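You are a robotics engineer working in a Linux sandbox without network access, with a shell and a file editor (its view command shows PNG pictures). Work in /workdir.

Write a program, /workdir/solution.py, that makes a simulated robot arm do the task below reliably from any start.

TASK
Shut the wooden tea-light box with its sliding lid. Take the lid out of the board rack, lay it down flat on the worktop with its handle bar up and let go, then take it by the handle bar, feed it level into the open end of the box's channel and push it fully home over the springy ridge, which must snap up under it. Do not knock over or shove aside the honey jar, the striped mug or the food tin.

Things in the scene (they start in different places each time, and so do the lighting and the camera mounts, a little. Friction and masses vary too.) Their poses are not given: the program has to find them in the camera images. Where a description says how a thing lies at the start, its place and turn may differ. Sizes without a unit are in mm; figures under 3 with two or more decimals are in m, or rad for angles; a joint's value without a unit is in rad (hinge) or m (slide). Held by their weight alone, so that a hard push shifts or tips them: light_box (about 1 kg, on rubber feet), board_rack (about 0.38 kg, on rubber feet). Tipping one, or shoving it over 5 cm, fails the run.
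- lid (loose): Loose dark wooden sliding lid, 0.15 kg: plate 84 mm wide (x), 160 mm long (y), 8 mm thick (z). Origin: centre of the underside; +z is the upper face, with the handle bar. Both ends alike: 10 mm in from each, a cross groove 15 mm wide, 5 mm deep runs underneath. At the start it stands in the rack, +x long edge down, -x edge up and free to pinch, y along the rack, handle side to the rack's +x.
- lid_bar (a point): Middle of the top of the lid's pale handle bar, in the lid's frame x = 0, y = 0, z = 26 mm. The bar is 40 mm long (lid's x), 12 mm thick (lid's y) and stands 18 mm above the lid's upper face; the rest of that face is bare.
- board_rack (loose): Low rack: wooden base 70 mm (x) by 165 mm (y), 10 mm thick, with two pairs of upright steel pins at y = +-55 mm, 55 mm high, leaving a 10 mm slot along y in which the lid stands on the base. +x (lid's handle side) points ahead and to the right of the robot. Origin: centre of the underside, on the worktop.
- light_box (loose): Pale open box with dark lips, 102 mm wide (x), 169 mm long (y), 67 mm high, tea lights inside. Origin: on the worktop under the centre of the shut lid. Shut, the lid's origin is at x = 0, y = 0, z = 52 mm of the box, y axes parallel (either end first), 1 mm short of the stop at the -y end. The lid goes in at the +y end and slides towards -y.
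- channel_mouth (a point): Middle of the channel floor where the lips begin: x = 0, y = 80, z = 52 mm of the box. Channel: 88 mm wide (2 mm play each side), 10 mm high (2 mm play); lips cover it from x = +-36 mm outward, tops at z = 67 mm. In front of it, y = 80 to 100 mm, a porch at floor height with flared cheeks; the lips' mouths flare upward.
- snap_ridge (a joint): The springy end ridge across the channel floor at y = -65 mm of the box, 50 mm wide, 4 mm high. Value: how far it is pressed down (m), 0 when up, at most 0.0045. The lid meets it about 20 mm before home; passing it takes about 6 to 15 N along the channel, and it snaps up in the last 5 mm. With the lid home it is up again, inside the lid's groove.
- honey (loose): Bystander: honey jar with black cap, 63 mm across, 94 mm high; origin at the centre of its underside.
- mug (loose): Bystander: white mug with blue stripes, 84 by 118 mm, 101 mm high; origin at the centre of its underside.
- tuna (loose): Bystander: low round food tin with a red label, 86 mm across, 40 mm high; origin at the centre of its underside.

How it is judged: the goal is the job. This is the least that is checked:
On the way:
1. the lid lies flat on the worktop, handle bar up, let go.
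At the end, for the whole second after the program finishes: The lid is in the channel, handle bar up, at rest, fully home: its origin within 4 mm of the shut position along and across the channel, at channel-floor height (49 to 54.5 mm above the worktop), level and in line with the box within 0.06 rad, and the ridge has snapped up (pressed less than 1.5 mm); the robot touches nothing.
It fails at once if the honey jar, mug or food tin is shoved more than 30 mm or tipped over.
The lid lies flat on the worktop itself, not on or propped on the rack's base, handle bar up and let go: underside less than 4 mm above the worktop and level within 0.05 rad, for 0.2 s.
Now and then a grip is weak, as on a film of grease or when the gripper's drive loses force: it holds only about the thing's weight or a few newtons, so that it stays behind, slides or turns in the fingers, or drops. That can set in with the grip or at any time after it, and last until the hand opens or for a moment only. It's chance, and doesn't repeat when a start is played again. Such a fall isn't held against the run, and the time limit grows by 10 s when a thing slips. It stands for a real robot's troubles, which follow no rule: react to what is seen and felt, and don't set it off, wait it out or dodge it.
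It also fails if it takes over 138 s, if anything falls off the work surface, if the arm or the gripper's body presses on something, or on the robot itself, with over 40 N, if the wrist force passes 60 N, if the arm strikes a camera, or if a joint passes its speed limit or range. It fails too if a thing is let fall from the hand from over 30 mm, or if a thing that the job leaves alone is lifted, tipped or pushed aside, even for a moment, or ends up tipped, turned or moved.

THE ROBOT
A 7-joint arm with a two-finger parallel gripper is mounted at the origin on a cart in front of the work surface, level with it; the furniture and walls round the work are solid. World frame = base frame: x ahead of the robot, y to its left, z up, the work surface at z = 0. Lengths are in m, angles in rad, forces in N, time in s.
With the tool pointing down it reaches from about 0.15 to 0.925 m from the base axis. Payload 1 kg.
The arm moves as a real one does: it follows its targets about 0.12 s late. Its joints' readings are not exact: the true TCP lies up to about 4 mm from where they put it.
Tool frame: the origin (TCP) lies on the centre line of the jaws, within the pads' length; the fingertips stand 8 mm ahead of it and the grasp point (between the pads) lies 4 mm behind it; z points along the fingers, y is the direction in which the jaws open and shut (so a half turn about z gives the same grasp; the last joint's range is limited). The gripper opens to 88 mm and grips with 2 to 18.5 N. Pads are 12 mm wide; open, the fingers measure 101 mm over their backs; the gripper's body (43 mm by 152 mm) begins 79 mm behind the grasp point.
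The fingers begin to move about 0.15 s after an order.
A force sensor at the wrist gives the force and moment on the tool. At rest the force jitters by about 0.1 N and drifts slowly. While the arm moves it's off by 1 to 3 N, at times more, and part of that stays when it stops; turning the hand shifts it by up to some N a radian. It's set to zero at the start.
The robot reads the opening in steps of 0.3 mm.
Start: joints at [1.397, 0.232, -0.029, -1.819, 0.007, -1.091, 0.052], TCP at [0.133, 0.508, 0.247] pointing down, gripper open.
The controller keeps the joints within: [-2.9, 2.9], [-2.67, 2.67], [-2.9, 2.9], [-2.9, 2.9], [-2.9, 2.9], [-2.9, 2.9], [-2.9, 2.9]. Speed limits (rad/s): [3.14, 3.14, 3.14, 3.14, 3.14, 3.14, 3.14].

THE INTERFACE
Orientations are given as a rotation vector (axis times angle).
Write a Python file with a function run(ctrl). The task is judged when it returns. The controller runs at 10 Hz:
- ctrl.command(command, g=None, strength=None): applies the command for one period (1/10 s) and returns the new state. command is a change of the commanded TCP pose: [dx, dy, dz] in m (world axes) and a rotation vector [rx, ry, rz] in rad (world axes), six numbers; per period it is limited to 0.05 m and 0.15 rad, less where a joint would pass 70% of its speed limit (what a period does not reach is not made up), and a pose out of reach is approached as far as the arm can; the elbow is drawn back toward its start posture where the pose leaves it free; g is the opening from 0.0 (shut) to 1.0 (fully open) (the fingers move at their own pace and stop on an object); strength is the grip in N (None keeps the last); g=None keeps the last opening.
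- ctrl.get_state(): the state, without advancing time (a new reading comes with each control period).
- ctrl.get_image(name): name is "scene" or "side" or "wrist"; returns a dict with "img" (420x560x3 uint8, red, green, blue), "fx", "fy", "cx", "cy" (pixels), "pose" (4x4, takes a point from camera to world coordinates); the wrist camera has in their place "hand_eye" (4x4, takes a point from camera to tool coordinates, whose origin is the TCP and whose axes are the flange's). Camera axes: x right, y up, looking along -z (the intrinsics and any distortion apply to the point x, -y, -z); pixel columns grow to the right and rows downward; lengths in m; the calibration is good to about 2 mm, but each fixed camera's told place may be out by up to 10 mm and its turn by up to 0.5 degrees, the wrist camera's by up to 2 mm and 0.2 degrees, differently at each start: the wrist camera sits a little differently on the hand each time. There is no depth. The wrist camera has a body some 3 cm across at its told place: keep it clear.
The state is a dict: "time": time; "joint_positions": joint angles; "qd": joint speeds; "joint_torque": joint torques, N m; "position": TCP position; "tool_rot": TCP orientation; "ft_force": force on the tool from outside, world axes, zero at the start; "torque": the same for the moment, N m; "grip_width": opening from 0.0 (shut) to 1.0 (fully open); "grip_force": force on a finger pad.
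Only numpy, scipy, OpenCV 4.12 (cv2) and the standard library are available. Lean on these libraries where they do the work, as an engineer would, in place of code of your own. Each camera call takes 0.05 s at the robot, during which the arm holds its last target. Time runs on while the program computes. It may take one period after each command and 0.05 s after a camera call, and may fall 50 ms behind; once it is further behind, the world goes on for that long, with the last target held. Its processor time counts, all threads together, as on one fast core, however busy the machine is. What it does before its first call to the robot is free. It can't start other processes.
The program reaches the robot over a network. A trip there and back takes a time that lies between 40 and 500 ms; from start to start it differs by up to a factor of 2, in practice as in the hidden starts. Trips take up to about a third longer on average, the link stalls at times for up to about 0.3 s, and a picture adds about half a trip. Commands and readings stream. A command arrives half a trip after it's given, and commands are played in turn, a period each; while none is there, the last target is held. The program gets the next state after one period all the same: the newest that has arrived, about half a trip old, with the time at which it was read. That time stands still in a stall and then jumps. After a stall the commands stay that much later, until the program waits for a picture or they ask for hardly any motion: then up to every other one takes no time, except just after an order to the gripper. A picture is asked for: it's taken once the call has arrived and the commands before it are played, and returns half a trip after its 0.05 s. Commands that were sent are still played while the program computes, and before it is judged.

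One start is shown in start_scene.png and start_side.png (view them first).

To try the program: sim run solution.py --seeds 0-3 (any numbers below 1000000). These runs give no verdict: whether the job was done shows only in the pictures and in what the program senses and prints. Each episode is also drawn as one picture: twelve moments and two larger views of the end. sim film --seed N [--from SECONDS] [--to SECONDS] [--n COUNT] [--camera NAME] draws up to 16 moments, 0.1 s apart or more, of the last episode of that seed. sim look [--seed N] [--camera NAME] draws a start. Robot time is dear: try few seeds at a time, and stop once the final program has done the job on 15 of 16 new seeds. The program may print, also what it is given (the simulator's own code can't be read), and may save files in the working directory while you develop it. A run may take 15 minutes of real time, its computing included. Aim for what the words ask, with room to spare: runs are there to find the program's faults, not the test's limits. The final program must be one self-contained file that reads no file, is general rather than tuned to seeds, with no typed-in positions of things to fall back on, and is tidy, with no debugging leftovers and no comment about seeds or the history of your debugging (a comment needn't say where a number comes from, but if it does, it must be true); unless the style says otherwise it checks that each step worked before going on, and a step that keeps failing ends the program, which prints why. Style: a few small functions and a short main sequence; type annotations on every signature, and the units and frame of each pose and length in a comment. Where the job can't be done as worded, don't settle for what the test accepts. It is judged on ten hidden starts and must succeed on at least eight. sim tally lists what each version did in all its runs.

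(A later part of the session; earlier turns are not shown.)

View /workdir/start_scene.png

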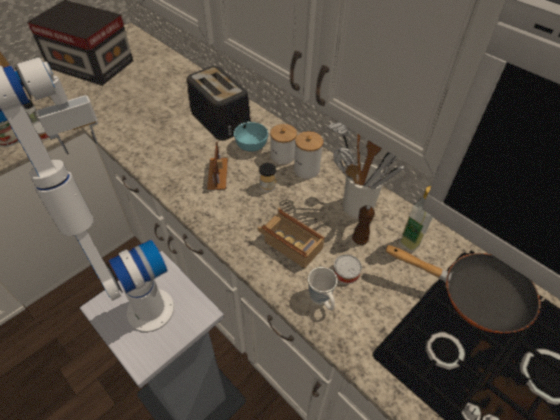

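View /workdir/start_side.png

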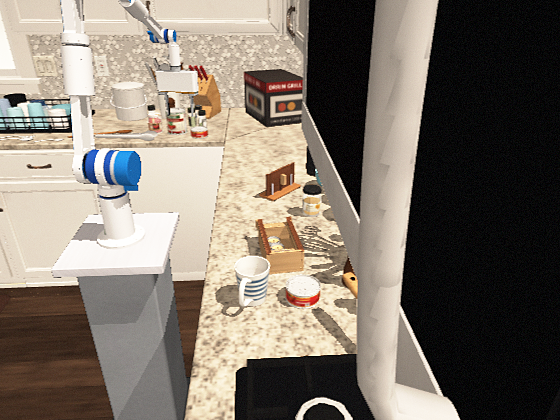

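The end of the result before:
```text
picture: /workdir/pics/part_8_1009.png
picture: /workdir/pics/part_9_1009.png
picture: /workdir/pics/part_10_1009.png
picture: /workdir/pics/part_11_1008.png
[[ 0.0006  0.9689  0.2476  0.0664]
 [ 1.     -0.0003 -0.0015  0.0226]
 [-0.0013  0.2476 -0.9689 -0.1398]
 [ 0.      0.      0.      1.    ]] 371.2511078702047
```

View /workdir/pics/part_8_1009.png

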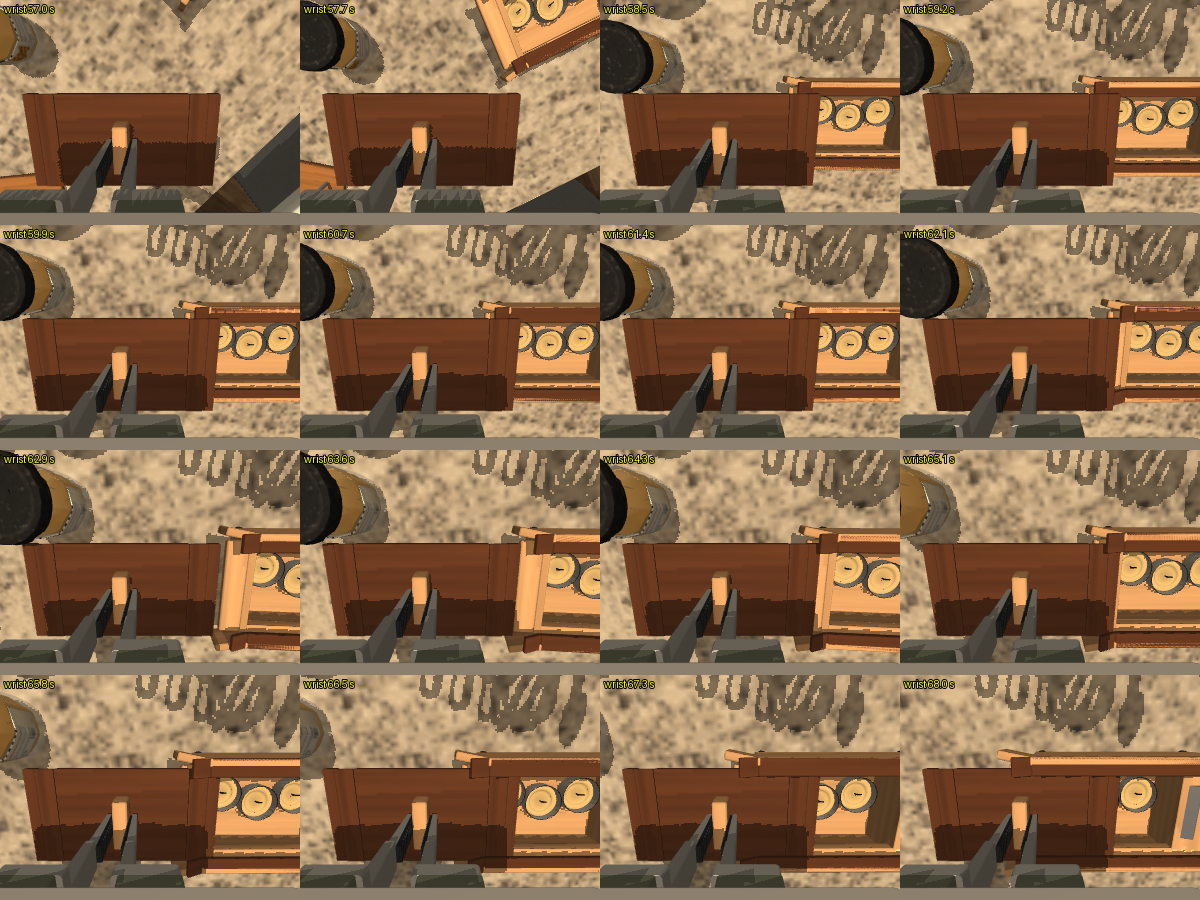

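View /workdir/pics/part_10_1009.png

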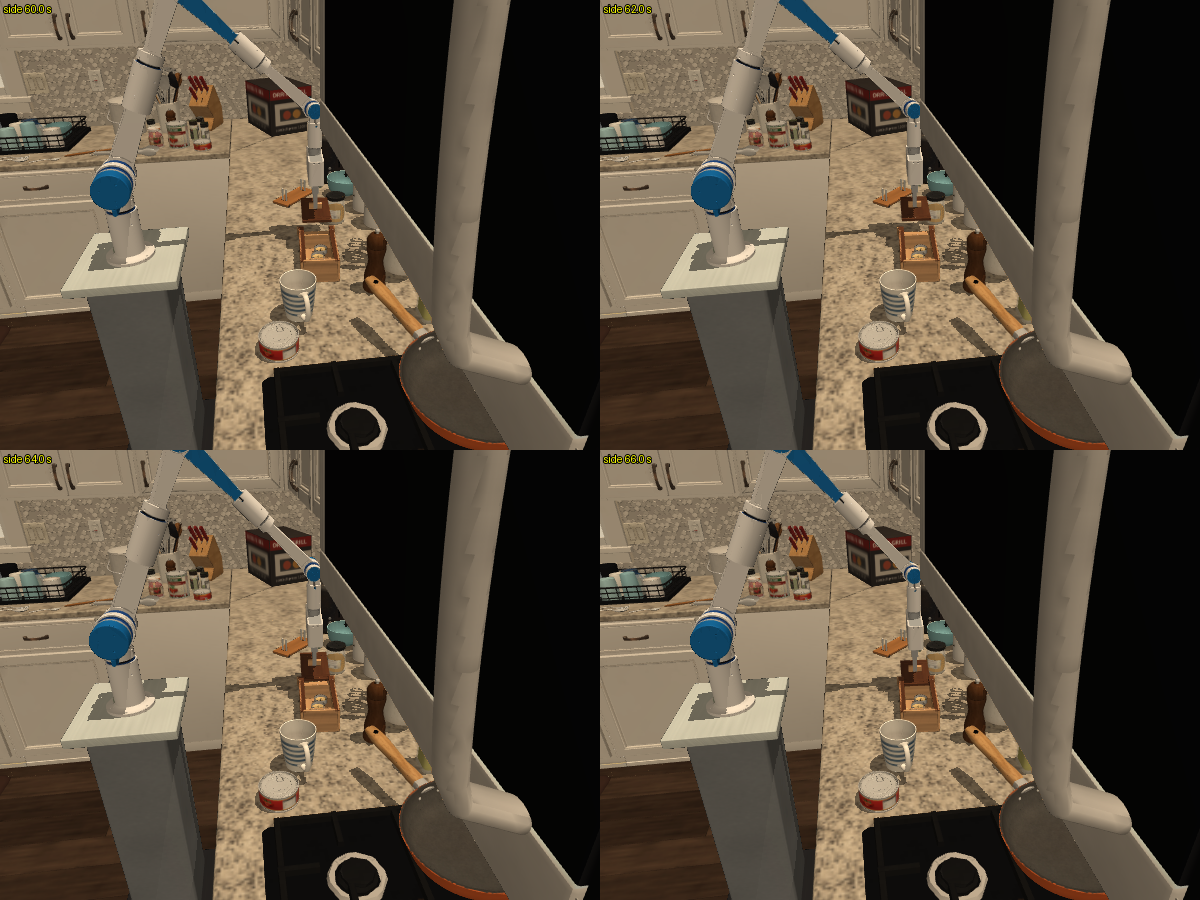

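```bash
cd /workdir && cat dev/show.py; cat dev/surveys.txt; cat dev/sv.py; ls -tr dev/logs | tr '\n' ' '; ls pics | grep -v look | tr '\n' ' '; python3 - <<'E'
import pickle,glob,os,numpy as np
for f in sorted(glob.glob('dev/logs/*.pkl'),key=os.path.getmtime):
    L=pickle.load(open(f,'rb'));print(f,len(L['shots']),[c[0] for c in L['calls']][:14])
E
```

```text
import sys,glob,os;sys.path.insert(0,'/workdir/dev')
from off import *
def load(n): return pickle.load(open(max(glob.glob('dev/logs/*'),key=os.path.getmtime) if n=='last' else f'dev/logs/{n}.pkl','rb'))
def views(L): return [S.View(*s[:3]) for s in L['shots']]
def fits(L,pic=True):
    V=views(L);it=[{} for v in V];best={}
    for f in L['fits']:
        k=(f[0],tuple(f[2]))
        if k not in best or f[5][1]>best[k][5][1]: best[k]=f
    for n,g,vs,d,cov,(T,q) in best.values():
        print(n,vs,p6(T),'d(mm,mrad)',np.round(p6(np.linalg.inv(g)@T)*1e3,1),round(q,2))
        for i in vs: it[i][n]=(getattr(S,n),T,None if cov is None else (S.BOX if n=='LID' else S.LID,cov))
    if pic: sheet([draw(v,list(i.values())) for v,i in zip(V,it)],n=3 if len(V)<10 else 4)
def trace(L,name,k=0,every=2):
    C=L['calls'];i=[j for j,c in enumerate(C) if c[0]==name][k];a=C[i][1];b=next((c[1] for c in C[i+1:] if c[0] in('inspect','survey','measure_box')),len(L['steps']))
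    fr=C[i][3][0];I=np.linalg.inv(fr);held=np.eye(4)
    for t,s,h in L['steps'][a:b:every]:
        T=S.pose(s['position'],s['tool_rot']);held=held if h is None else h
        print('%.1f'%s['time'],np.round((I@t@held)[:3,3]*1e3,1),np.round((I@T@held)[:3,3]*1e3,1),'F',np.round(s['ft_force']@fr[:3,:3],1),'w %.1f g %.1f'%(s['grip_width']*88,s['grip_force']))
if __name__=='__main__':
    L=load(sys.argv[1])
    if len(sys.argv)==2: fits(L)
    else: trace(L,sys.argv[2],*map(int,sys.argv[3:]))
24822602
42138630
65184589
85468613
04081770
22481097
40310679
61099244
82718396
99175348
import sys;sys.path.insert(0,'dev')
from show import *
out=[]
for n in open('dev/surveys.txt').read().split()+sys.argv[1:]:
    L=load(n);V=views(L)[:3];box=S.find_box(V);lid=S.find_racked_lid(V);l2=S.find_lid(V,box)
    try: spot=S.find_spot(V,lid,box)
    except S.GiveUp: spot=np.eye(4)
    print(n,p6(box)[[0,1,5]],lid[:3,3],'%.2f'%(S.azimuth(lid[:,2])-S.azimuth(lid[:,3])),'tilt %.2f'%S.tilt(lid),'sup %.2f'%S.fit(S.LID,lid,V,S.LID_DOUBT)[1],'free',S.distance(lid,l2),'spot',p6(spot)[[0,1,5]])
    out+=[cv2.resize(draw(v,[(S.BOX,box,None),(S.LID,lid,None),(S.LID,spot,None)]),None,fx=.6,fy=.6,interpolation=cv2.INTER_AREA) for v in V]
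sheet(out,n=6)
00515125.pkl 27152766.pkl 17863859.pkl 67618275.pkl 33844534.pkl 73333834.pkl 76523381.pkl 24822602.pkl 42138630.pkl 65184589.pkl 85468613.pkl 04081770.pkl 22481097.pkl 40310679.pkl 61099244.pkl 82718396.pkl 99175348.pkl 47843239.pkl 26829048.pkl 07969366.pkl 82375842.pkl 71714453.pkl 19420775.pkl film_12_1.png film_12_2.png film_12_3.png film_13_3.png film_14_7.png film_15_9.png film_16_11.png film_17_20.png film_18_21.png film_19_24.png film_1_0.png film_20_25.png film_21_30.png film_22_37.png film_23_7.png film_24_25.png film_25_30.png film_26_4.png film_27_5.png film_28_6.png film_2_1.png film_36_1000.png film_36_1001.png film_36_1002.png film_36_1003.png film_36_1004.png film_36_1005.png film_36_1006.png film_36_1007.png film_3_0.png film_40_1008.png film_40_1009.png film_40_1010.png film_40_1011.png film_44_1012.png film_44_1013.png film_44_1014.png film_44_1015.png film_4_0.png film_5_0.png film_6_35.png film_7_35.png film_8_35.png film_9_35.png part_0_3.png part_10_1009.png part_11_1008.png part_1_1008.png part_2_1008.png part_3_1008.png part_4_1009.png part_5_1009.png part_6_1009.png part_7_1009.png part_8_1009.png part_9_1009.png dev/logs/00515125.pkl 9 ['survey', 'measure_box', 'measure_lid', 'take', 'lay_down', 'check_hold', 'measure_lid', 'take', 'feed', 'check_hold', 'push', 'measure_lid']
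dev/logs/27152766.pkl 11 ['survey', 'measure_box', 'measure_lid', 'take', 'lay_down', 'check_hold', 'measure_lid', 'take', 'feed', 'check_hold', 'push', 'measure_lid']
dev/logs/17863859.pkl 5 ['survey', 'measure_box', 'inspect', "!ValueError('operands could not be broadcast together with remapped shapes [original->remapped]: (600,3,3)->(600,newaxis,newaxis) (15,3,3)->(15,newaxis,newaxis)  and requested shape (3,3)')"]
dev/logs/67618275.pkl 9 ['survey', 'measure_box', 'inspect', 'take', 'lift', 'lay_down', 'inspect', 'take', 'lift', 'line_up', 'feed', 'push_home', 'inspect', 'take']
dev/logs/33844534.pkl 10 ['survey', 'measure_box', 'inspect', 'take', 'lift', 'lay_down', 'inspect', 'take', 'lift', 'line_up', 'feed', 'push_home', 'inspect', 'take']
dev/logs/73333834.pkl 9 ['survey', 'measure_box', 'inspect', 'take', 'lift', 'lay_down', 'inspect', 'take', 'lift', 'line_up', 'feed', 'push_home', 'inspect']
dev/logs/76523381.pkl 9 ['survey', 'measure_box', 'inspect', 'take', 'lift', 'lay_down', 'inspect', 'take', 'lift', 'line_up', 'feed', 'push_home', 'inspect']
dev/logs/24822602.pkl 3 ['survey']
dev/logs/42138630.pkl 3 ['survey']
dev/logs/65184589.pkl 3 ['survey']
dev/logs/85468613.pkl 3 ['survey']
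dev/logs/04081770.pkl 3 ['survey']
dev/logs/22481097.pkl 3 ['survey']
dev/logs/40310679.pkl 3 ['survey']
dev/logs/61099244.pkl 3 ['survey']
dev/logs/82718396.pkl 3 ['survey']
dev/logs/99175348.pkl 3 ['survey']
dev/logs/47843239.pkl 9 ['survey', 'measure_box', 'inspect', 'take', 'lift', 'lay_down', 'inspect', 'take', 'lift', 'line_up', 'feed', 'push_home', 'inspect']
dev/logs/26829048.pkl 9 ['survey', 'measure_box', 'inspect', 'take', 'lift', 'lay_down', 'inspect', 'take', 'lift', 'line_up', 'feed', 'push_home', 'inspect']
dev/logs/07969366.pkl 9 ['survey', 'measure_box', 'inspect', 'take', 'lift', 'lay_down', 'inspect', 'take', 'lift', 'line_up', 'feed', 'push_home', 'inspect']
dev/logs/82375842.pkl 10 ['survey', 'measure_box', 'inspect', 'take', 'lift', 'lay_down', "!Setback('the lid slipped out of the jaws')", 'recover', 'inspect', 'take', 'lift', 'lay_down', 'inspect', 'take']
dev/logs/71714453.pkl 14 ['survey', 'measure_box', 'inspect', 'take', 'lift', 'lay_down', 'inspect', 'take', 'lift', 'line_up', 'feed', "!Setback('the lid slipped out of the jaws')", 'recover', 'inspect']
dev/logs/19420775.pkl 13 ['survey', 'measure_box', 'inspect', 'take', 'lift', 'lay_down', 'inspect', 'take', 'lift', 'line_up', "!Setback('the lid slipped out of the jaws')", 'recover', 'inspect', 'take']
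```

View /workdir/pics/film_9_35.png

```bash
cd /workdir && cat dev/off.py; python3 dev/show.py 33844534; cp dev/m.png dev/n.png;  python3 dev/show.py 33844534 feed 0 2 | head -60; python3 dev/show.py 07969366 feed 0 2 | head -50
```

View /workdir/dev/n.png

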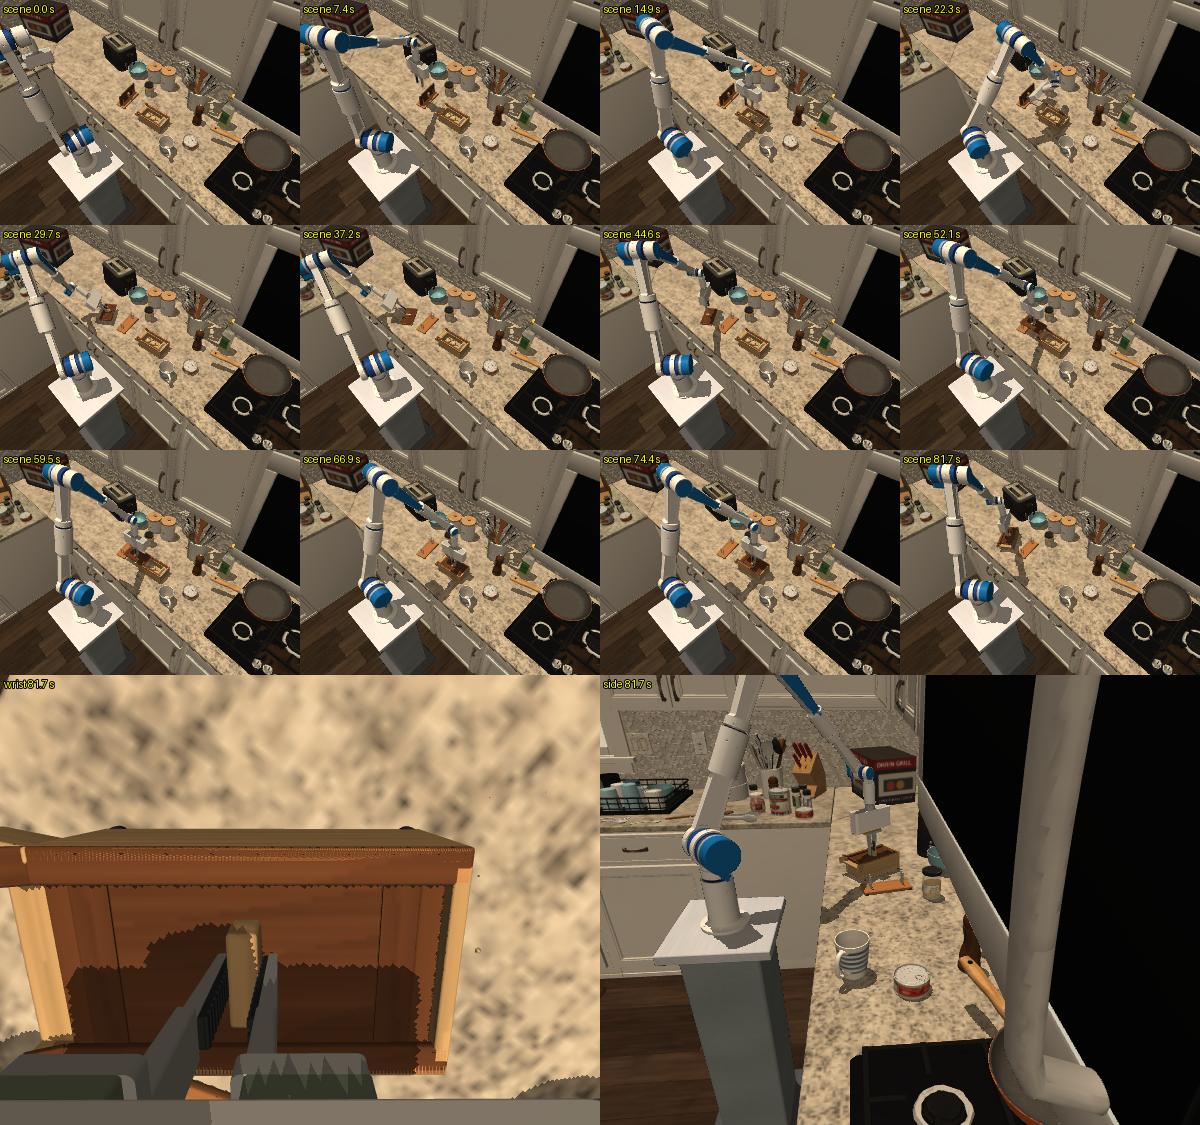

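```text
import sys,time,pickle,numpy as np,cv2
sys.path.insert(0,'/workdir');import solution as S
np.set_printoptions(precision=4,suppress=True,linewidth=170)
def p6(T): return S.difference(np.eye(4),T)
def draw(v,items,lab=False):
    im=v.rgb[...,::-1].astype('u1').copy()
    if lab: im=np.array([(200,200,200),(100,220,255),(30,40,90),(0,120,255),(255,100,0),(0,0,0)],'u1')[v.material]
    for m,T,cov in items:
        pts,px,n,k=S.match_edges(m,T,v,3,cov)
        for u in v.project(S.apply(T,m.outline.points)): cv2.circle(im,tuple(int(x) for x in np.round(u).clip(-999,999)),0,(0,0,255))
        for u in px: cv2.circle(im,tuple(int(x) for x in np.round(u)),1,(0,255,0),-1)
    return im
def sheet(ims,f='dev/m.png',n=3):
    ims=ims+[ims[0]*0]*(-len(ims)%n);cv2.imwrite(f,np.vstack([np.hstack(ims[i:i+n]) for i in range(0,len(ims),n)]))
if __name__=='__main__':
  out=[]
  for f,idx in(('p2',(6,7,8)),('p1',(2,4,6))):
    ims=pickle.load(open(f'dev/{f}.pkl','rb'))[1];V=[];w=None
    for i in idx:
        t=time.process_time();_,c,s=ims[i];V.append(S.View(c,S.pose(s['position'],s['tool_rot']),w));w=V[0].white
    print('view',time.process_time()-t);t=time.process_time()
    box=S.find_box(V);print(p6(box),time.process_time()-t);t=time.process_time()
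    lid=S.find_lid(V,box);print(p6(lid),time.process_time()-t);t=time.process_time()
    print(p6(S.find_spot(V,lid,box)),time.process_time()-t)
    for _,c,s in ims:
        if 'hand_eye' in c:
            v=S.View(c,S.pose(s['position'],s['tool_rot']),w);t=time.process_time();b,q=S.fit(S.BOX,box,[v],S.BOX_DOUBT);l,r=S.fit(S.LID,lid,[v],S.LID_DOUBT);print(p6(b),round(q,2),p6(l),round(r,2),round(time.process_time()-t,2))
    out+=[draw(v,[(S.BOX,box,None),(S.LID,lid,None)],lab) for lab in(0,1) for v in V]
  sheet(out)
BOX [0, 1, 2] [ 0.4743 -0.0706  0.0004 -0.     -0.      0.1272] d(mm,mrad) [-0.7 -4.3  0.4 -0.   0.  -4.9] 0.5
BOX [3] [ 0.4742 -0.0701 -0.0016 -0.      0.      0.1148] d(mm,mrad) [ -0.1   0.5  -2.1  -0.    0.  -12.5] 0.89
LID [0, 1, 2] [ 0.4834  0.195   0.0511  1.0651  1.3054 -1.0643] d(mm,mrad) [ 0.9  4.4  4.8 41.2  7.6 -5.4] 0.66
LID [4] [ 0.4863  0.1968  0.0512  1.0604  1.313  -1.0582] d(mm,mrad) [-0.1  3.2 -1.2 -8.1  3.7 -2.1] 0.84
LID [5] [ 0.4406  0.3407  0.0403 -0.0019  0.0051  2.2052] d(mm,mrad) [ 0.2 -0.9  0.4  3.   3.2  5.6] 0.9
LID [6] [ 0.4374  0.3414 -0.0018 -0.0042 -0.0117  2.1894] d(mm,mrad) [ 3.2  1.9 -0.2 -8.5 -3.2 -9.8] 0.9
LID [7] [0.4563 0.0873 0.0884 0.0006 0.0001 0.1151] d(mm,mrad) [ 0.3 -1.5  0.1  0.7  0.1  0.4] 0.89
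BOX [7] [ 0.4726 -0.0703 -0.0009 -0.      0.      0.1146] d(mm,mrad) [-1.6  0.   0.7 -0.   0.  -0.2] 0.98
BOX [8] [ 0.4642 -0.0777 -0.0231 -0.      0.      0.1134] d(mm,mrad) [ -9.2   3.6 -22.2  -0.   -0.   -1.2] 0.94
LID [8] [ 0.4773 -0.0713  0.0529  0.0001 -0.0276  0.1156] d(mm,mrad) [  0.6  14.5   2.3  -4.1 -20.   -3.8] 0.66
LID [9] [ 0.4449  0.3432  0.0543 -0.0023 -0.0236  2.2003] d(mm,mrad) [  0.6  -2.6   4.1  -9.7 -10.1   1.4] 0.72
55.8 [ -0.  187.9  60.2] [  0.2 190.7  76.8] F [-0.2  0.6 -2.1] w 11.6 g 18.5
56.0 [  0.  184.9  60.2] [ -0.1 189.9  67.5] F [-0.8  0.3 -1.9] w 11.6 g 18.5
56.2 [  0.  181.9  60.2] [ -0.1 189.2  60.6] F [-0.3  0.4 -1.5] w 11.6 g 18.5
56.4 [ -0.  178.9  60.2] [  0.1 187.8  60.2] F [-0.5 -0.  -1.5] w 11.6 g 18.5
56.6 [  0.  175.9  60.2] [  0.2 184.6  60.2] F [-0.5  0.  -1.2] w 11.6 g 18.5
56.8 [  0.  172.9  60.2] [  0.2 181.4  60.3] F [-0.4  0.1 -1.4] w 11.6 g 18.5
57.0 [  0.  169.9  59.1] [  0.1 177.8  60.2] F [-0.3 -0.  -1.5] w 11.6 g 18.5
57.2 [  0.  167.1  57.3] [  0.1 174.7  60.2] F [-0.4  0.4 -1.3] w 11.6 g 18.5
57.4 [  0.  164.1  55.5] [ -0.2 171.3  59.9] F [-0.7  0.5 -1.2] w 11.6 g 18.5
57.6 [  0.  161.2  53.7] [ -0.1 168.   58.4] F [-0.5  0.1 -1.6] w 11.6 g 18.5
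57.8 [  0.  158.2  53. ] [ -0.1 166.1  56.8] F [-0.5  0.3 -1.6] w 11.6 g 18.5
58.0 [  0.  155.2  53. ] [ -0.1 163.1  54.8] F [-0.5  0.6 -1.3] w 11.6 g 18.5
58.1 [  0.  152.2  53. ] [ -0.  161.1  53.6] F [-0.6  0.3 -1.6] w 11.6 g 18.5
58.4 [  0.  149.2  53. ] [ -0.1 158.   52.9] F [-0.2  0.  -1.5] w 11.6 g 18.5
58.6 [  0.  146.2  53. ] [ -0.1 154.5  52.9] F [-0.3  0.4 -1.5] w 11.6 g 18.5
58.8 [  0.  141.7  53. ] [ -0.  151.4  52.8] F [-0.5  0.6 -1.9] w 11.6 g 18.5
59.0 [  0.  135.7  53. ] [ -0.1 147.9  52.7] F [-0.6  0.6 -1.7] w 11.6 g 18.5
59.2 [  0.  129.7  53. ] [ -0.1 145.   52.7] F [-0.   0.5 -1.3] w 11.6 g 18.5
59.3 [  0.  123.7  53. ] [ -0.1 142.3  52.6] F [-0.1  0.2 -1.6] w 11.6 g 18.5
59.6 [  0.  117.7  53. ] [ -0.1 134.7  52.7] F [-0.5  0.  -1.7] w 11.6 g 18.5
59.8 [  0.  111.7  53. ] [ -0.  127.8  52.9] F [-0.5  0.8 -1.3] w 11.6 g 18.5
60.0 [  0.  105.7  53. ] [ -0.  122.3  53. ] F [-0.2 -0.1 -1.4] w 11.6 g 18.5
60.2 [ 0.  99.7 53. ] [ -0.2 115.8  53. ] F [-0.4  0.2 -2. ] w 11.6 g 18.5
60.4 [ 0.  93.7 53. ] [ -0.3 110.6  53. ] F [-0.3  0.1 -1.8] w 11.6 g 18.5
60.6 [ 0.  87.7 53. ] [ -0.5 106.1  53. ] F [-0.4  0.5 -1.9] w 11.6 g 18.5
60.8 [ 0.  81.7 53. ] [-0.1 99.1 53.3] F [-0.7  0.4 -2.4] w 11.6 g 18.5
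61.0 [ 0.  75.7 53. ] [ 0.  93.  53.1] F [-0.8  0.5 -1.4] w 11.6 g 18.5
61.1 [ 0.  69.7 53. ] [ 0.1 88.8 53.1] F [-0.7  0.8 -1.3] w 11.6 g 18.5
61.4 [ 0.  68.7 50.6] [ 0.  80.8 53. ] F [-0.6  0.5 -1.7] w 11.6 g 18.5
61.6 [-0.  67.7 50.1] [ 0.  76.3 53. ] F [-0.4  0.1 -1.9] w 11.6 g 18.5
61.8 [-0.  66.7 49.7] [-0.1 69.6 52.3] F [-0.1  0.3 -1.4] w 11.6 g 18.5
62.0 [-0.  65.7 49.3] [ 1.  68.2 51.6] F [-1.1  1.9  5.7] w 11.6 g 18.5
62.2 [-0.1 64.7 49. ] [ 1.5 67.1 51.6] F [-1.1  1.9  7.2] w 11.6 g 18.5
62.4 [-0.1 63.7 48.8] [ 1.9 66.2 51.6] F [-1.3  2.4  8.9] w 11.6 g 18.5
62.6 [-0.2 62.7 48.6] [ 2.4 65.3 51.6] F [-1.3  2.4 10.2] w 11.6 g 18.5
62.8 [-0.3 61.7 48.4] [ 2.8 64.5 51.6] F [-1.5  2.7 11.1] w 11.6 g 18.5
63.0 [-0.4 60.7 48.2] [ 3.  63.8 51.6] F [-1.6  3.3 12.3] w 11.6 g 18.5
63.2 [-0.5 59.7 48.1] [ 3.  63.2 51.6] F [-1.8  3.8 13.5] w 11.6 g 18.5
63.4 [-0.7 58.7 48. ] [ 3.1 62.3 51.6] F [-1.8  4.1 14.3] w 11.6 g 18.5
63.6 [-0.8 58.  47.9] [ 3.1 61.3 51.5] F [-2.1  4.4 15. ] w 11.6 g 18.5
63.8 [-1.  58.  47.8] [ 3.1 60.3 51.5] F [-2.2  4.3 15.7] w 11.6 g 18.5
63.9 [-1.  22.  47.8] [ 3.1 59.8 51.5] F [-2.2  4.4 15.8] w 11.6 g 18.5
64.1 [-1.  -2.  47.8] [ 3.1 58.9 51.5] F [-2.5  4.7 16.6] w 11.6 g 18.5
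64.4 [-1.  -3.1 47.8] [ 3.4 39.9 51.5] F [-3.9  6.2 18.9] w 11.6 g 18.6
64.6 [-1.  -4.3 47.8] [ 3.9  5.1 51.8] F [-3.6  5.2 20.7] w 11.6 g 18.5
64.8 [-1.  -5.4 47.8] [ 3.9 -2.  51.5] F [-1.1  6.1 15.5] w 11.6 g 18.5
65.0 [-1.  -6.  47.8] [ 3.9 -2.  51.5] F [-1.6  7.1 16.5] w 11.6 g 18.5
65.2 [-1.  -6.  47.8] [ 3.9 -2.  51.5] F [-2.   8.5 17.8] w 11.6 g 18.5
65.4 [-1.  -6.  47.8] [ 3.9 -2.  51.5] F [-2.5  9.7 19.2] w 11.6 g 18.5
65.6 [-1.  -6.  47.8] [ 3.9 -2.  51.5] F [-2.7  9.9 20.6] w 11.6 g 18.5
65.8 [-1.  -6.  47.8] [ 3.9 -2.  51.5] F [-3.  10.1 21.3] w 11.6 g 18.5
66.0 [-0.6 -5.6 48.2] [ 3.9 -2.  51.5] F [-3.5 10.2 22.7] w 11.6 g 18.5
66.2 [ 2.2 -3.4 50.5] [ 3.9 -2.  51.5] F [-3.7 10.2 23.4] w 11.6 g 18.5
66.3 [ 3.9 -2.  52. ] [ 3.9 -2.  51.4] F [-3.9 10.2 24.2] w 11.6 g 18.5
66.7 [ 3.9 -2.  52. ] [ 3.9 -2.  51.6] F [-2.1  4.6 10.5] w 11.6 g 18.5
66.9 [ 3.9 -2.  52. ] [ 3.9 -1.9 51.6] F [-1.5  3.1  5.9] w 11.6 g 18.5
67.1 [ 3.9 -2.  52. ] [ 3.8 -2.9 51.5] F [-0.2  0.2 -0.3] w 27.6 g 0.0
67.2 [ 3.9 -2.  52. ] [ 3.7 -3.1 51.5] F [-0.4  0.2 -0.1] w 38.9 g 0.0
67.4 [ 3.9 -2.  52. ] [ 4.1 -2.5 51.8] F [-0.3  0.2 -0.2] w 39.9 g 0.0
67.7 [ 3.9 -2.  52. ] [ 4.1 -2.2 52. ] F [-0.2  0.2 -0.1] w 39.9 g 0.0
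59.7 [  0.  190.   83.8] [  2.  158.9  89.6] F [ 0.7  0.1 -1.5] w 11.6 g 18.5
59.9 [  0.  189.9  75.3] [  1.4 165.4  88.6] F [ 0.8 -0.4 -1.4] w 11.6 g 18.5
60.0 [  0.  189.7  64.8] [  0.7 177.9  86.7] F [ 0.4 -0.3 -1.7] w 11.6 g 18.5
60.3 [ -0.  189.7  60.2] [  0.1 189.5  84.8] F [ 0.6  0.4 -1.4] w 11.6 g 18.5
60.5 [ -0.  186.7  60.2] [  1.3 191.4  80.6] F [ 1.   0.7 -1.8] w 11.6 g 18.5
60.6 [ -0.  183.7  60.2] [  0.1 190.1  70.8] F [ 0.7  0.1 -1.6] w 11.6 g 18.5
60.8 [ -0.  180.7  60.2] [ -0.  189.4  64. ] F [ 0.6 -0.6 -1.2] w 11.6 g 18.5
61.0 [ -0.  177.7  60.2] [  0.1 189.   60.4] F [ 0.6  0.4 -1.5] w 11.6 g 18.5
61.3 [ -0.  174.7  60.2] [ -0.2 186.8  59.9] F [ 0.6  0.4 -1.2] w 11.6 g 18.5
61.5 [  0.  171.7  60.2] [ -0.2 183.6  59.7] F [ 0.5 -0.1 -1.3] w 11.6 g 18.5
61.7 [ -0.  168.8  58.4] [ -0.2 180.1  59.5] F [ 0.5  0.3 -1.7] w 11.6 g 18.5
61.9 [ -0.  165.9  56.6] [ -0.  176.4  59.9] F [ 0.5  0.3 -1.5] w 11.6 g 18.5
62.0 [ -0.  163.   54.8] [  0.1 174.   60.1] F [ 0.3  0.3 -1.3] w 11.6 g 18.5
62.2 [  0. 160.  53.] [  0.2 171.5  60.2] F [ 0.5  0.5 -1.8] w 11.6 g 18.5
62.5 [ -0. 157.  53.] [ -0.3 167.2  58.5] F [ 0.8  0.5 -0.9] w 11.6 g 18.5
62.6 [ -0. 154.  53.] [ -0.8 165.6  56.6] F [ 0.5  0.3 -1.2] w 11.6 g 18.5
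62.8 [  0. 151.  53.] [ -0.6 163.2  54.8] F [ 0.5  0.3 -1.7] w 11.6 g 18.5
63.1 [ -0. 148.  53.] [ -0.1 159.2  53. ] F [ 0.6  0.2 -1.6] w 11.6 g 18.5
63.3 [ -0. 145.  53.] [  0.3 157.6  53. ] F [ 0.6  0.2 -1.6] w 11.6 g 18.5
63.5 [  0. 139.  53.] [  0.7 153.9  52.8] F [ 0.5  0.  -1.6] w 11.6 g 18.5
63.7 [  0. 133.  53.] [  0.1 150.2  52.5] F [ 0.5  0.4 -1.5] w 11.6 g 18.5
63.9 [  0. 127.  53.] [  0.  146.8  52.9] F [ 0.4  0.4 -1. ] w 11.6 g 18.5
64.0 [ -0. 121.  53.] [  0.  144.8  52.9] F [ 0.7  0.3 -1. ] w 11.6 g 18.5
64.2 [  0. 115.  53.] [ -0.  139.1  53. ] F [ 0.4  0.3 -1.2] w 11.6 g 18.5
64.4 [ -0. 109.  53.] [ -0.  132.1  53. ] F [ 0.5  0.2 -1.3] w 11.6 g 18.5
64.6 [ -0. 103.  53.] [ -0.  127.9  53. ] F [ 0.6  0.4 -1.6] w 11.6 g 18.5
64.9 [ 0. 97. 53.] [ -0.  119.4  53. ] F [ 0.2  0.2 -2.1] w 11.6 g 18.5
65.1 [ 0. 91. 53.] [ -0.  113.4  53. ] F [ 0.7  0.5 -1.3] w 11.6 g 18.5
65.2 [-0. 85. 53.] [ -0.  109.6  53. ] F [ 0.1  0.6 -1.7] w 11.6 g 18.5
65.4 [-0. 79. 53.] [ -0.  102.9  53. ] F [ 0.2  0.4 -1.4] w 11.6 g 18.5
65.6 [ 0. 73. 53.] [-0.  98.1 53. ] F [ 0.5  0.5 -1.5] w 11.6 g 18.5
65.9 [ 0.  69.5 50.3] [-0.  91.4 53. ] F [ 0.7  0.6 -1.5] w 11.6 g 18.5
66.1 [-0.  68.5 49.8] [-0.  84.9 53. ] F [ 0.8 -0.1 -1.5] w 11.6 g 18.5
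66.3 [-0.  67.5 49.4] [-0.  79.1 53. ] F [ 0.4  0.3 -1.1] w 11.6 g 18.5
66.5 [-0.  66.5 49. ] [-0.  73.9 53. ] F [ 0.9  0.2 -1.6] w 11.6 g 18.5
66.7 [-0.  65.5 48.5] [ 0.5 69.5 52.2] F [-0.1  1.   2.7] w 11.6 g 18.5
66.8 [-0.2 64.5 48.2] [ 1.  69.  52.1] F [-0.8  2.1  7.6] w 11.6 g 18.5
67.0 [-0.5 63.5 48. ] [ 1.3 68.6 52.1] F [-0.5  2.4  8.1] w 11.6 g 18.5
67.3 [-0.8 62.5 47.7] [ 1.9 67.2 52.1] F [-0.8  2.6 10. ] w 11.6 g 18.5
67.5 [-1.2 61.5 47.6] [ 2.4 66.3 52.1] F [-0.5  2.9 10.9] w 11.6 g 18.5
67.7 [-1.6 60.5 47.4] [ 2.7 65.3 52.1] F [ 0.   3.4 11.4] w 11.6 g 18.5
67.8 [-2.1 59.5 47.2] [ 3.  64.5 52.1] F [-0.1  3.3 11. ] w 11.6 g 18.5
68.0 [-2.6 58.5 47.1] [ 3.1 64.  52.1] F [-0.5  3.7 12.2] w 11.6 g 18.5
68.2 [-3.2 58.  47. ] [ 3.3 63.3 52.1] F [-0.7  4.  12.8] w 11.6 g 18.5
68.5 [-3.8 58.  46.8] [ 3.4 62.7 52. ] F [-1.4  4.8 16. ] w 11.6 g 18.5
68.6 [-4.5 58.  46.8] [ 3.4 62.4 52. ] F [-1.3  5.5 17.7] w 11.6 g 18.5
68.8 [-4.5 22.  46.8] [ 3.5 61.6 52. ] F [-1.   5.4 17.2] w 11.6 g 18.5
69.0 [-4.5 -2.  46.8] [ 3.4 60.8 52. ] F [-0.6  5.  17. ] w 11.6 g 18.5
69.3 [-4.5 -3.  46.8] [ 3.4 60.5 52. ] F [ 0.8  4.7 16.4] w 11.6 g 18.5
69.5 [-4.5 -4.  46.8] [ 3.2 58.7 52. ] F [ 0.5  5.4 16.8] w 11.6 g 18.5
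```

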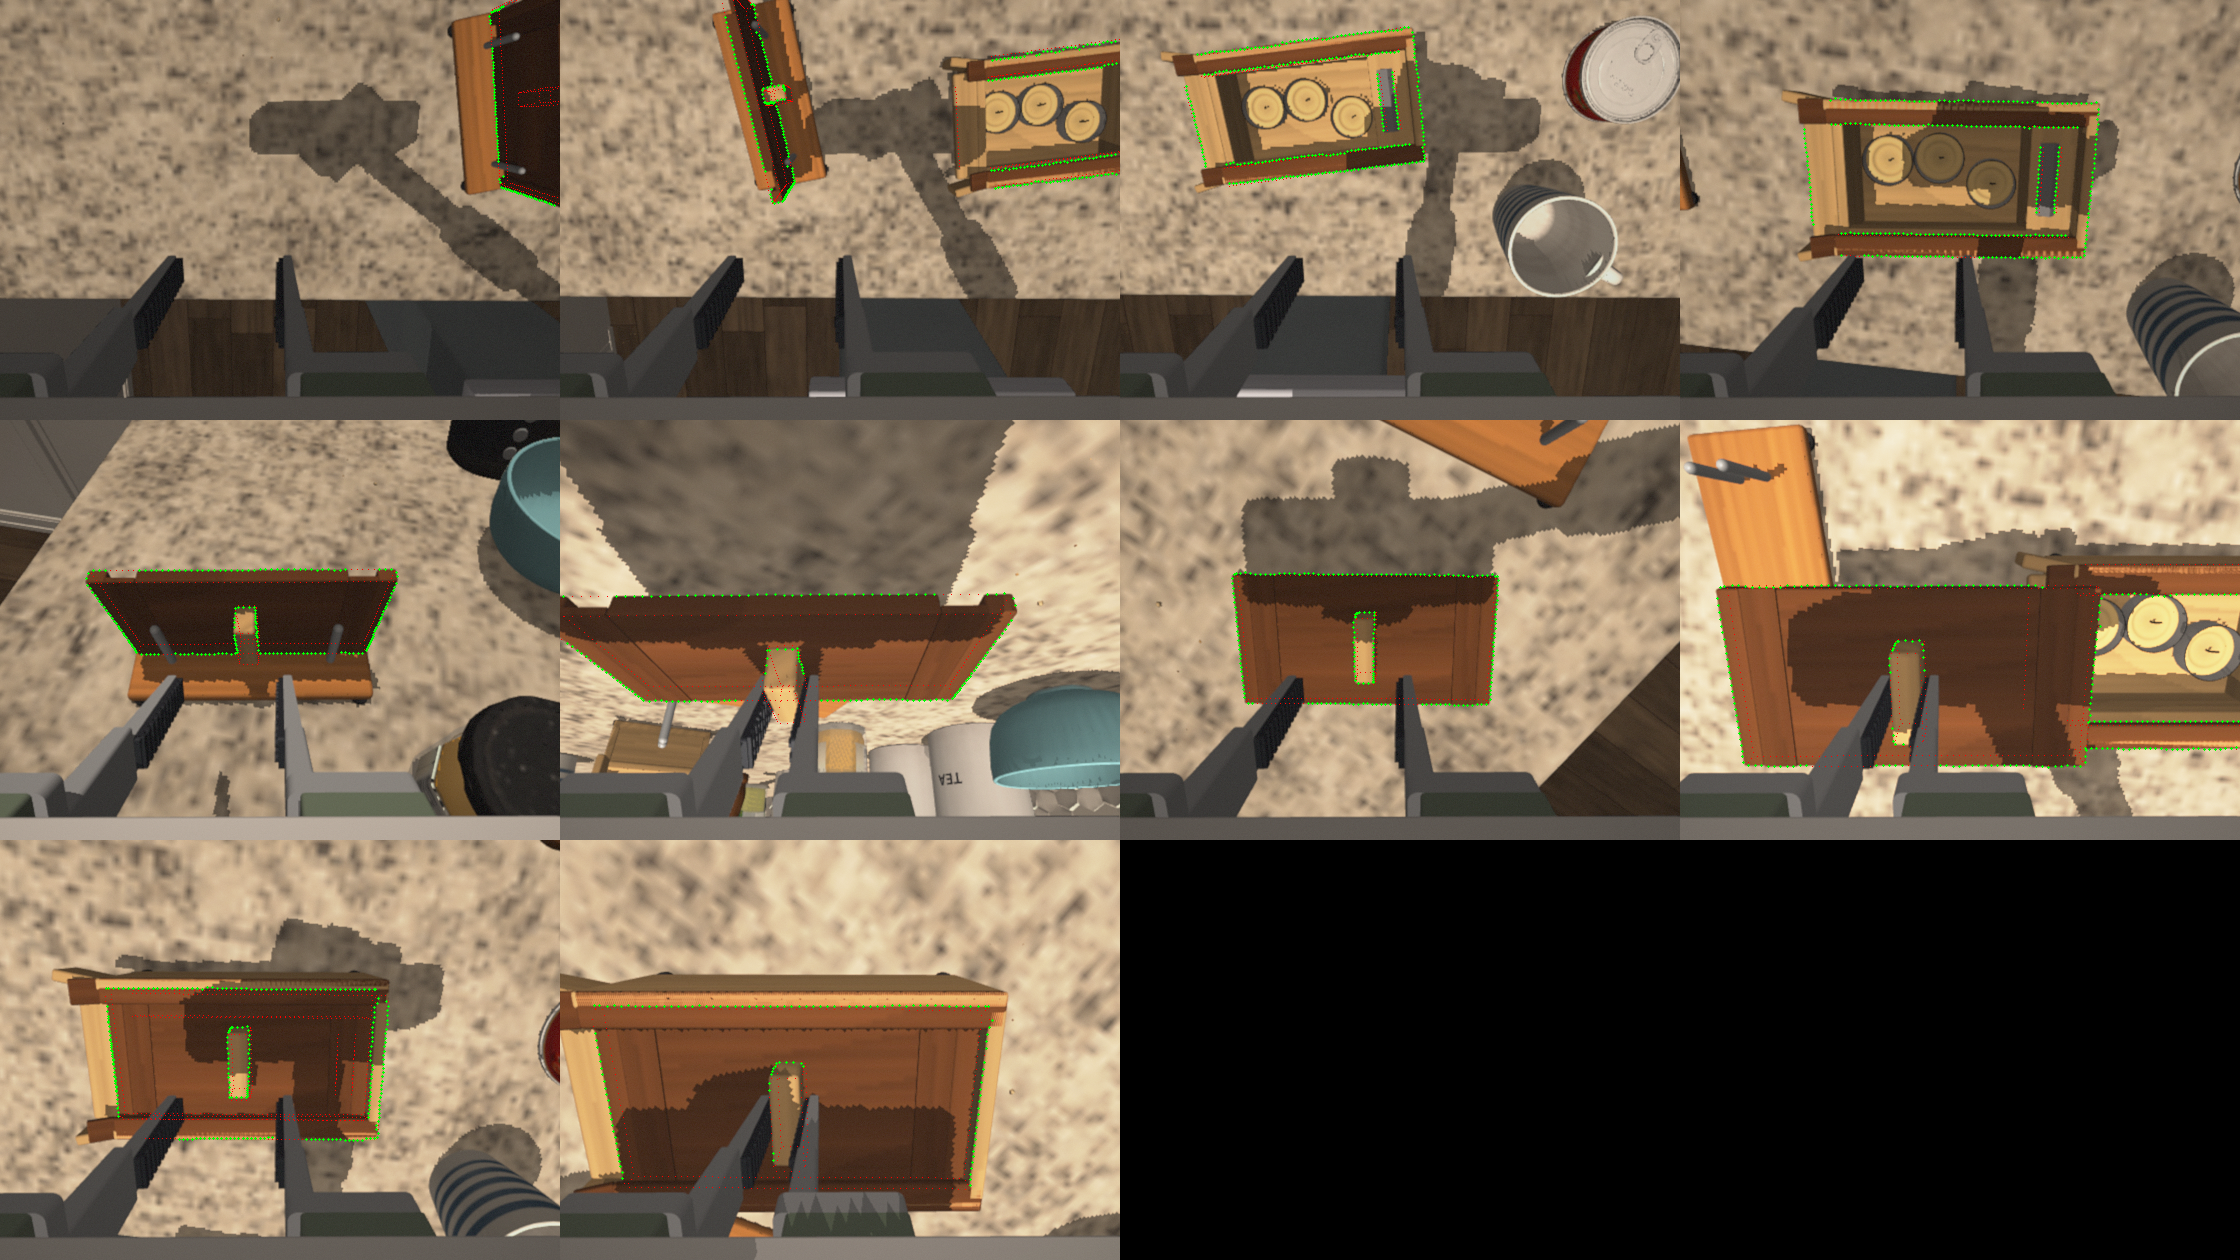

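```bash
cd /workdir && cat > dev/pins.py <<'E'
import sys;sys.path.insert(0,'dev')
from show import *
L=load('33844534');V=views(L)
lid=[f for f in L['fits'] if f[0]=='LID' and f[2]==[4]][0][5][0]
if lid[2,0]>0: lid=lid@S.pose(turn=(0,0,np.pi))
rack=lid@np.linalg.inv(S.STANDING);print(p6(rack))
out=[]
for i in (0,4,7):
    im=cv2.resize(V[i].rgb[...,::-1].astype('u1'),None,fx=4,fy=4,interpolation=cv2.INTER_CUBIC)
    im=(255*(im/255.)**.6).astype('u1')
    P=[]
    for h,c in((.01,(255,255,0)),(.055,(0,255,0)),(.065,(0,0,255))):
        for u in V[i].project(S.apply(rack,S.grid((-.008,.008),(-.055,.055),h))):
            cv2.circle(im,tuple(int(x) for x in (u+.5)*4),3,c,-1);P.append(u)
    c={0:(500,100),4:(245,210),7:(100,100)}[i]
    x=min(max(c[0]*4-450,0),2240-900);y=max(c[1]*4-400,0);out.append(im[y:y+800,x:x+900])
cv2.imwrite('dev/m.png',np.hstack(out))
E
python3 dev/pins.py; cat > dev/lane.py <<'E'
import sys;sys.path.insert(0,'dev')
from show import *
import glob
for f in sorted(glob.glob('dev/logs/*.pkl'),key=os.path.getmtime):
    L=pickle.load(open(f,'rb'))
    try: V=views(L)[:3]
    except Exception as e: continue
    box=S.find_box(V);lid=S.find_racked_lid(V)
    print(f[-12:],p6(box)[[0,1,5]],np.round(S.apply(np.linalg.inv(box)@lid,[(0,-.055,.004),(0,.055,.004)])[:,:2]*1e3).ravel())
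E
python3 dev/lane.py
```

View /workdir/dev/m.png

```text
[ 0.4866  0.1934 -0.0009  0.0014  0.0146 -1.3662]
00515125.pkl [ 0.4384 -0.2036 -0.1815] [-96. 448. -25. 532.]
27152766.pkl [ 0.4384 -0.2036 -0.1838] [-97. 448. -26. 533.]
17863859.pkl [ 0.4744 -0.0706  0.1257] [-12. 254.  98. 262.]
67618275.pkl [ 0.4742 -0.0706  0.1296] [-11. 254.  99. 262.]
33844534.pkl [ 0.4742 -0.0706  0.1286] [-11. 254.  98. 262.]
73333834.pkl [ 0.4619 -0.1282 -0.1516] [-65. 480.  -7. 573.]
76523381.pkl [ 0.466  -0.1486  0.1168] [ -3. 339. 106. 354.]
24822602.pkl [ 0.4505 -0.266  -0.0028] [-33. 629.  54. 697.]
42138630.pkl [ 0.4802 -0.0164 -0.1111] [-149.  223.  -92.  318.]
65184589.pkl [ 0.5193 -0.1087  0.0615] [-141.  381.  -38.  420.]
85468613.pkl [ 0.4493 -0.0519 -0.1626] [-160.  383.  -96.  472.]
04081770.pkl [ 0.4728 -0.2218 -0.0251] [-146.  527.  -74.  610.]
22481097.pkl [ 0.5053 -0.1617 -0.1615] [-128.  426.  -24.  461.]
40310679.pkl [ 0.411  -0.2307 -0.0255] [-109.  622.  -11.  672.]
61099244.pkl [ 0.5221 -0.1809 -0.1662] [-132.  513.  -77.  609.]
82718396.pkl [ 0.5419 -0.0611  0.0011] [-195.  458. -116.  535.]
99175348.pkl [ 0.4223 -0.2208  0.0367] [-69. 429.  38. 456.]
47843239.pkl [ 0.481  -0.0171 -0.1191] [-151.  220.  -95.  314.]
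26829048.pkl [ 0.5219 -0.1815 -0.1536] [-125.  513.  -70.  608.]
07969366.pkl [ 0.5416 -0.061   0.0192] [-183.  462. -102.  537.]
82375842.pkl [ 0.4583 -0.2272 -0.1637] [-91. 460. -25. 548.]
71714453.pkl [ 0.4759 -0.0403 -0.105 ] [-96. 266.  -4. 326.]
19420775.pkl [ 0.4628 -0.1885 -0.0583] [-103.  568.   -8.  623.]
```

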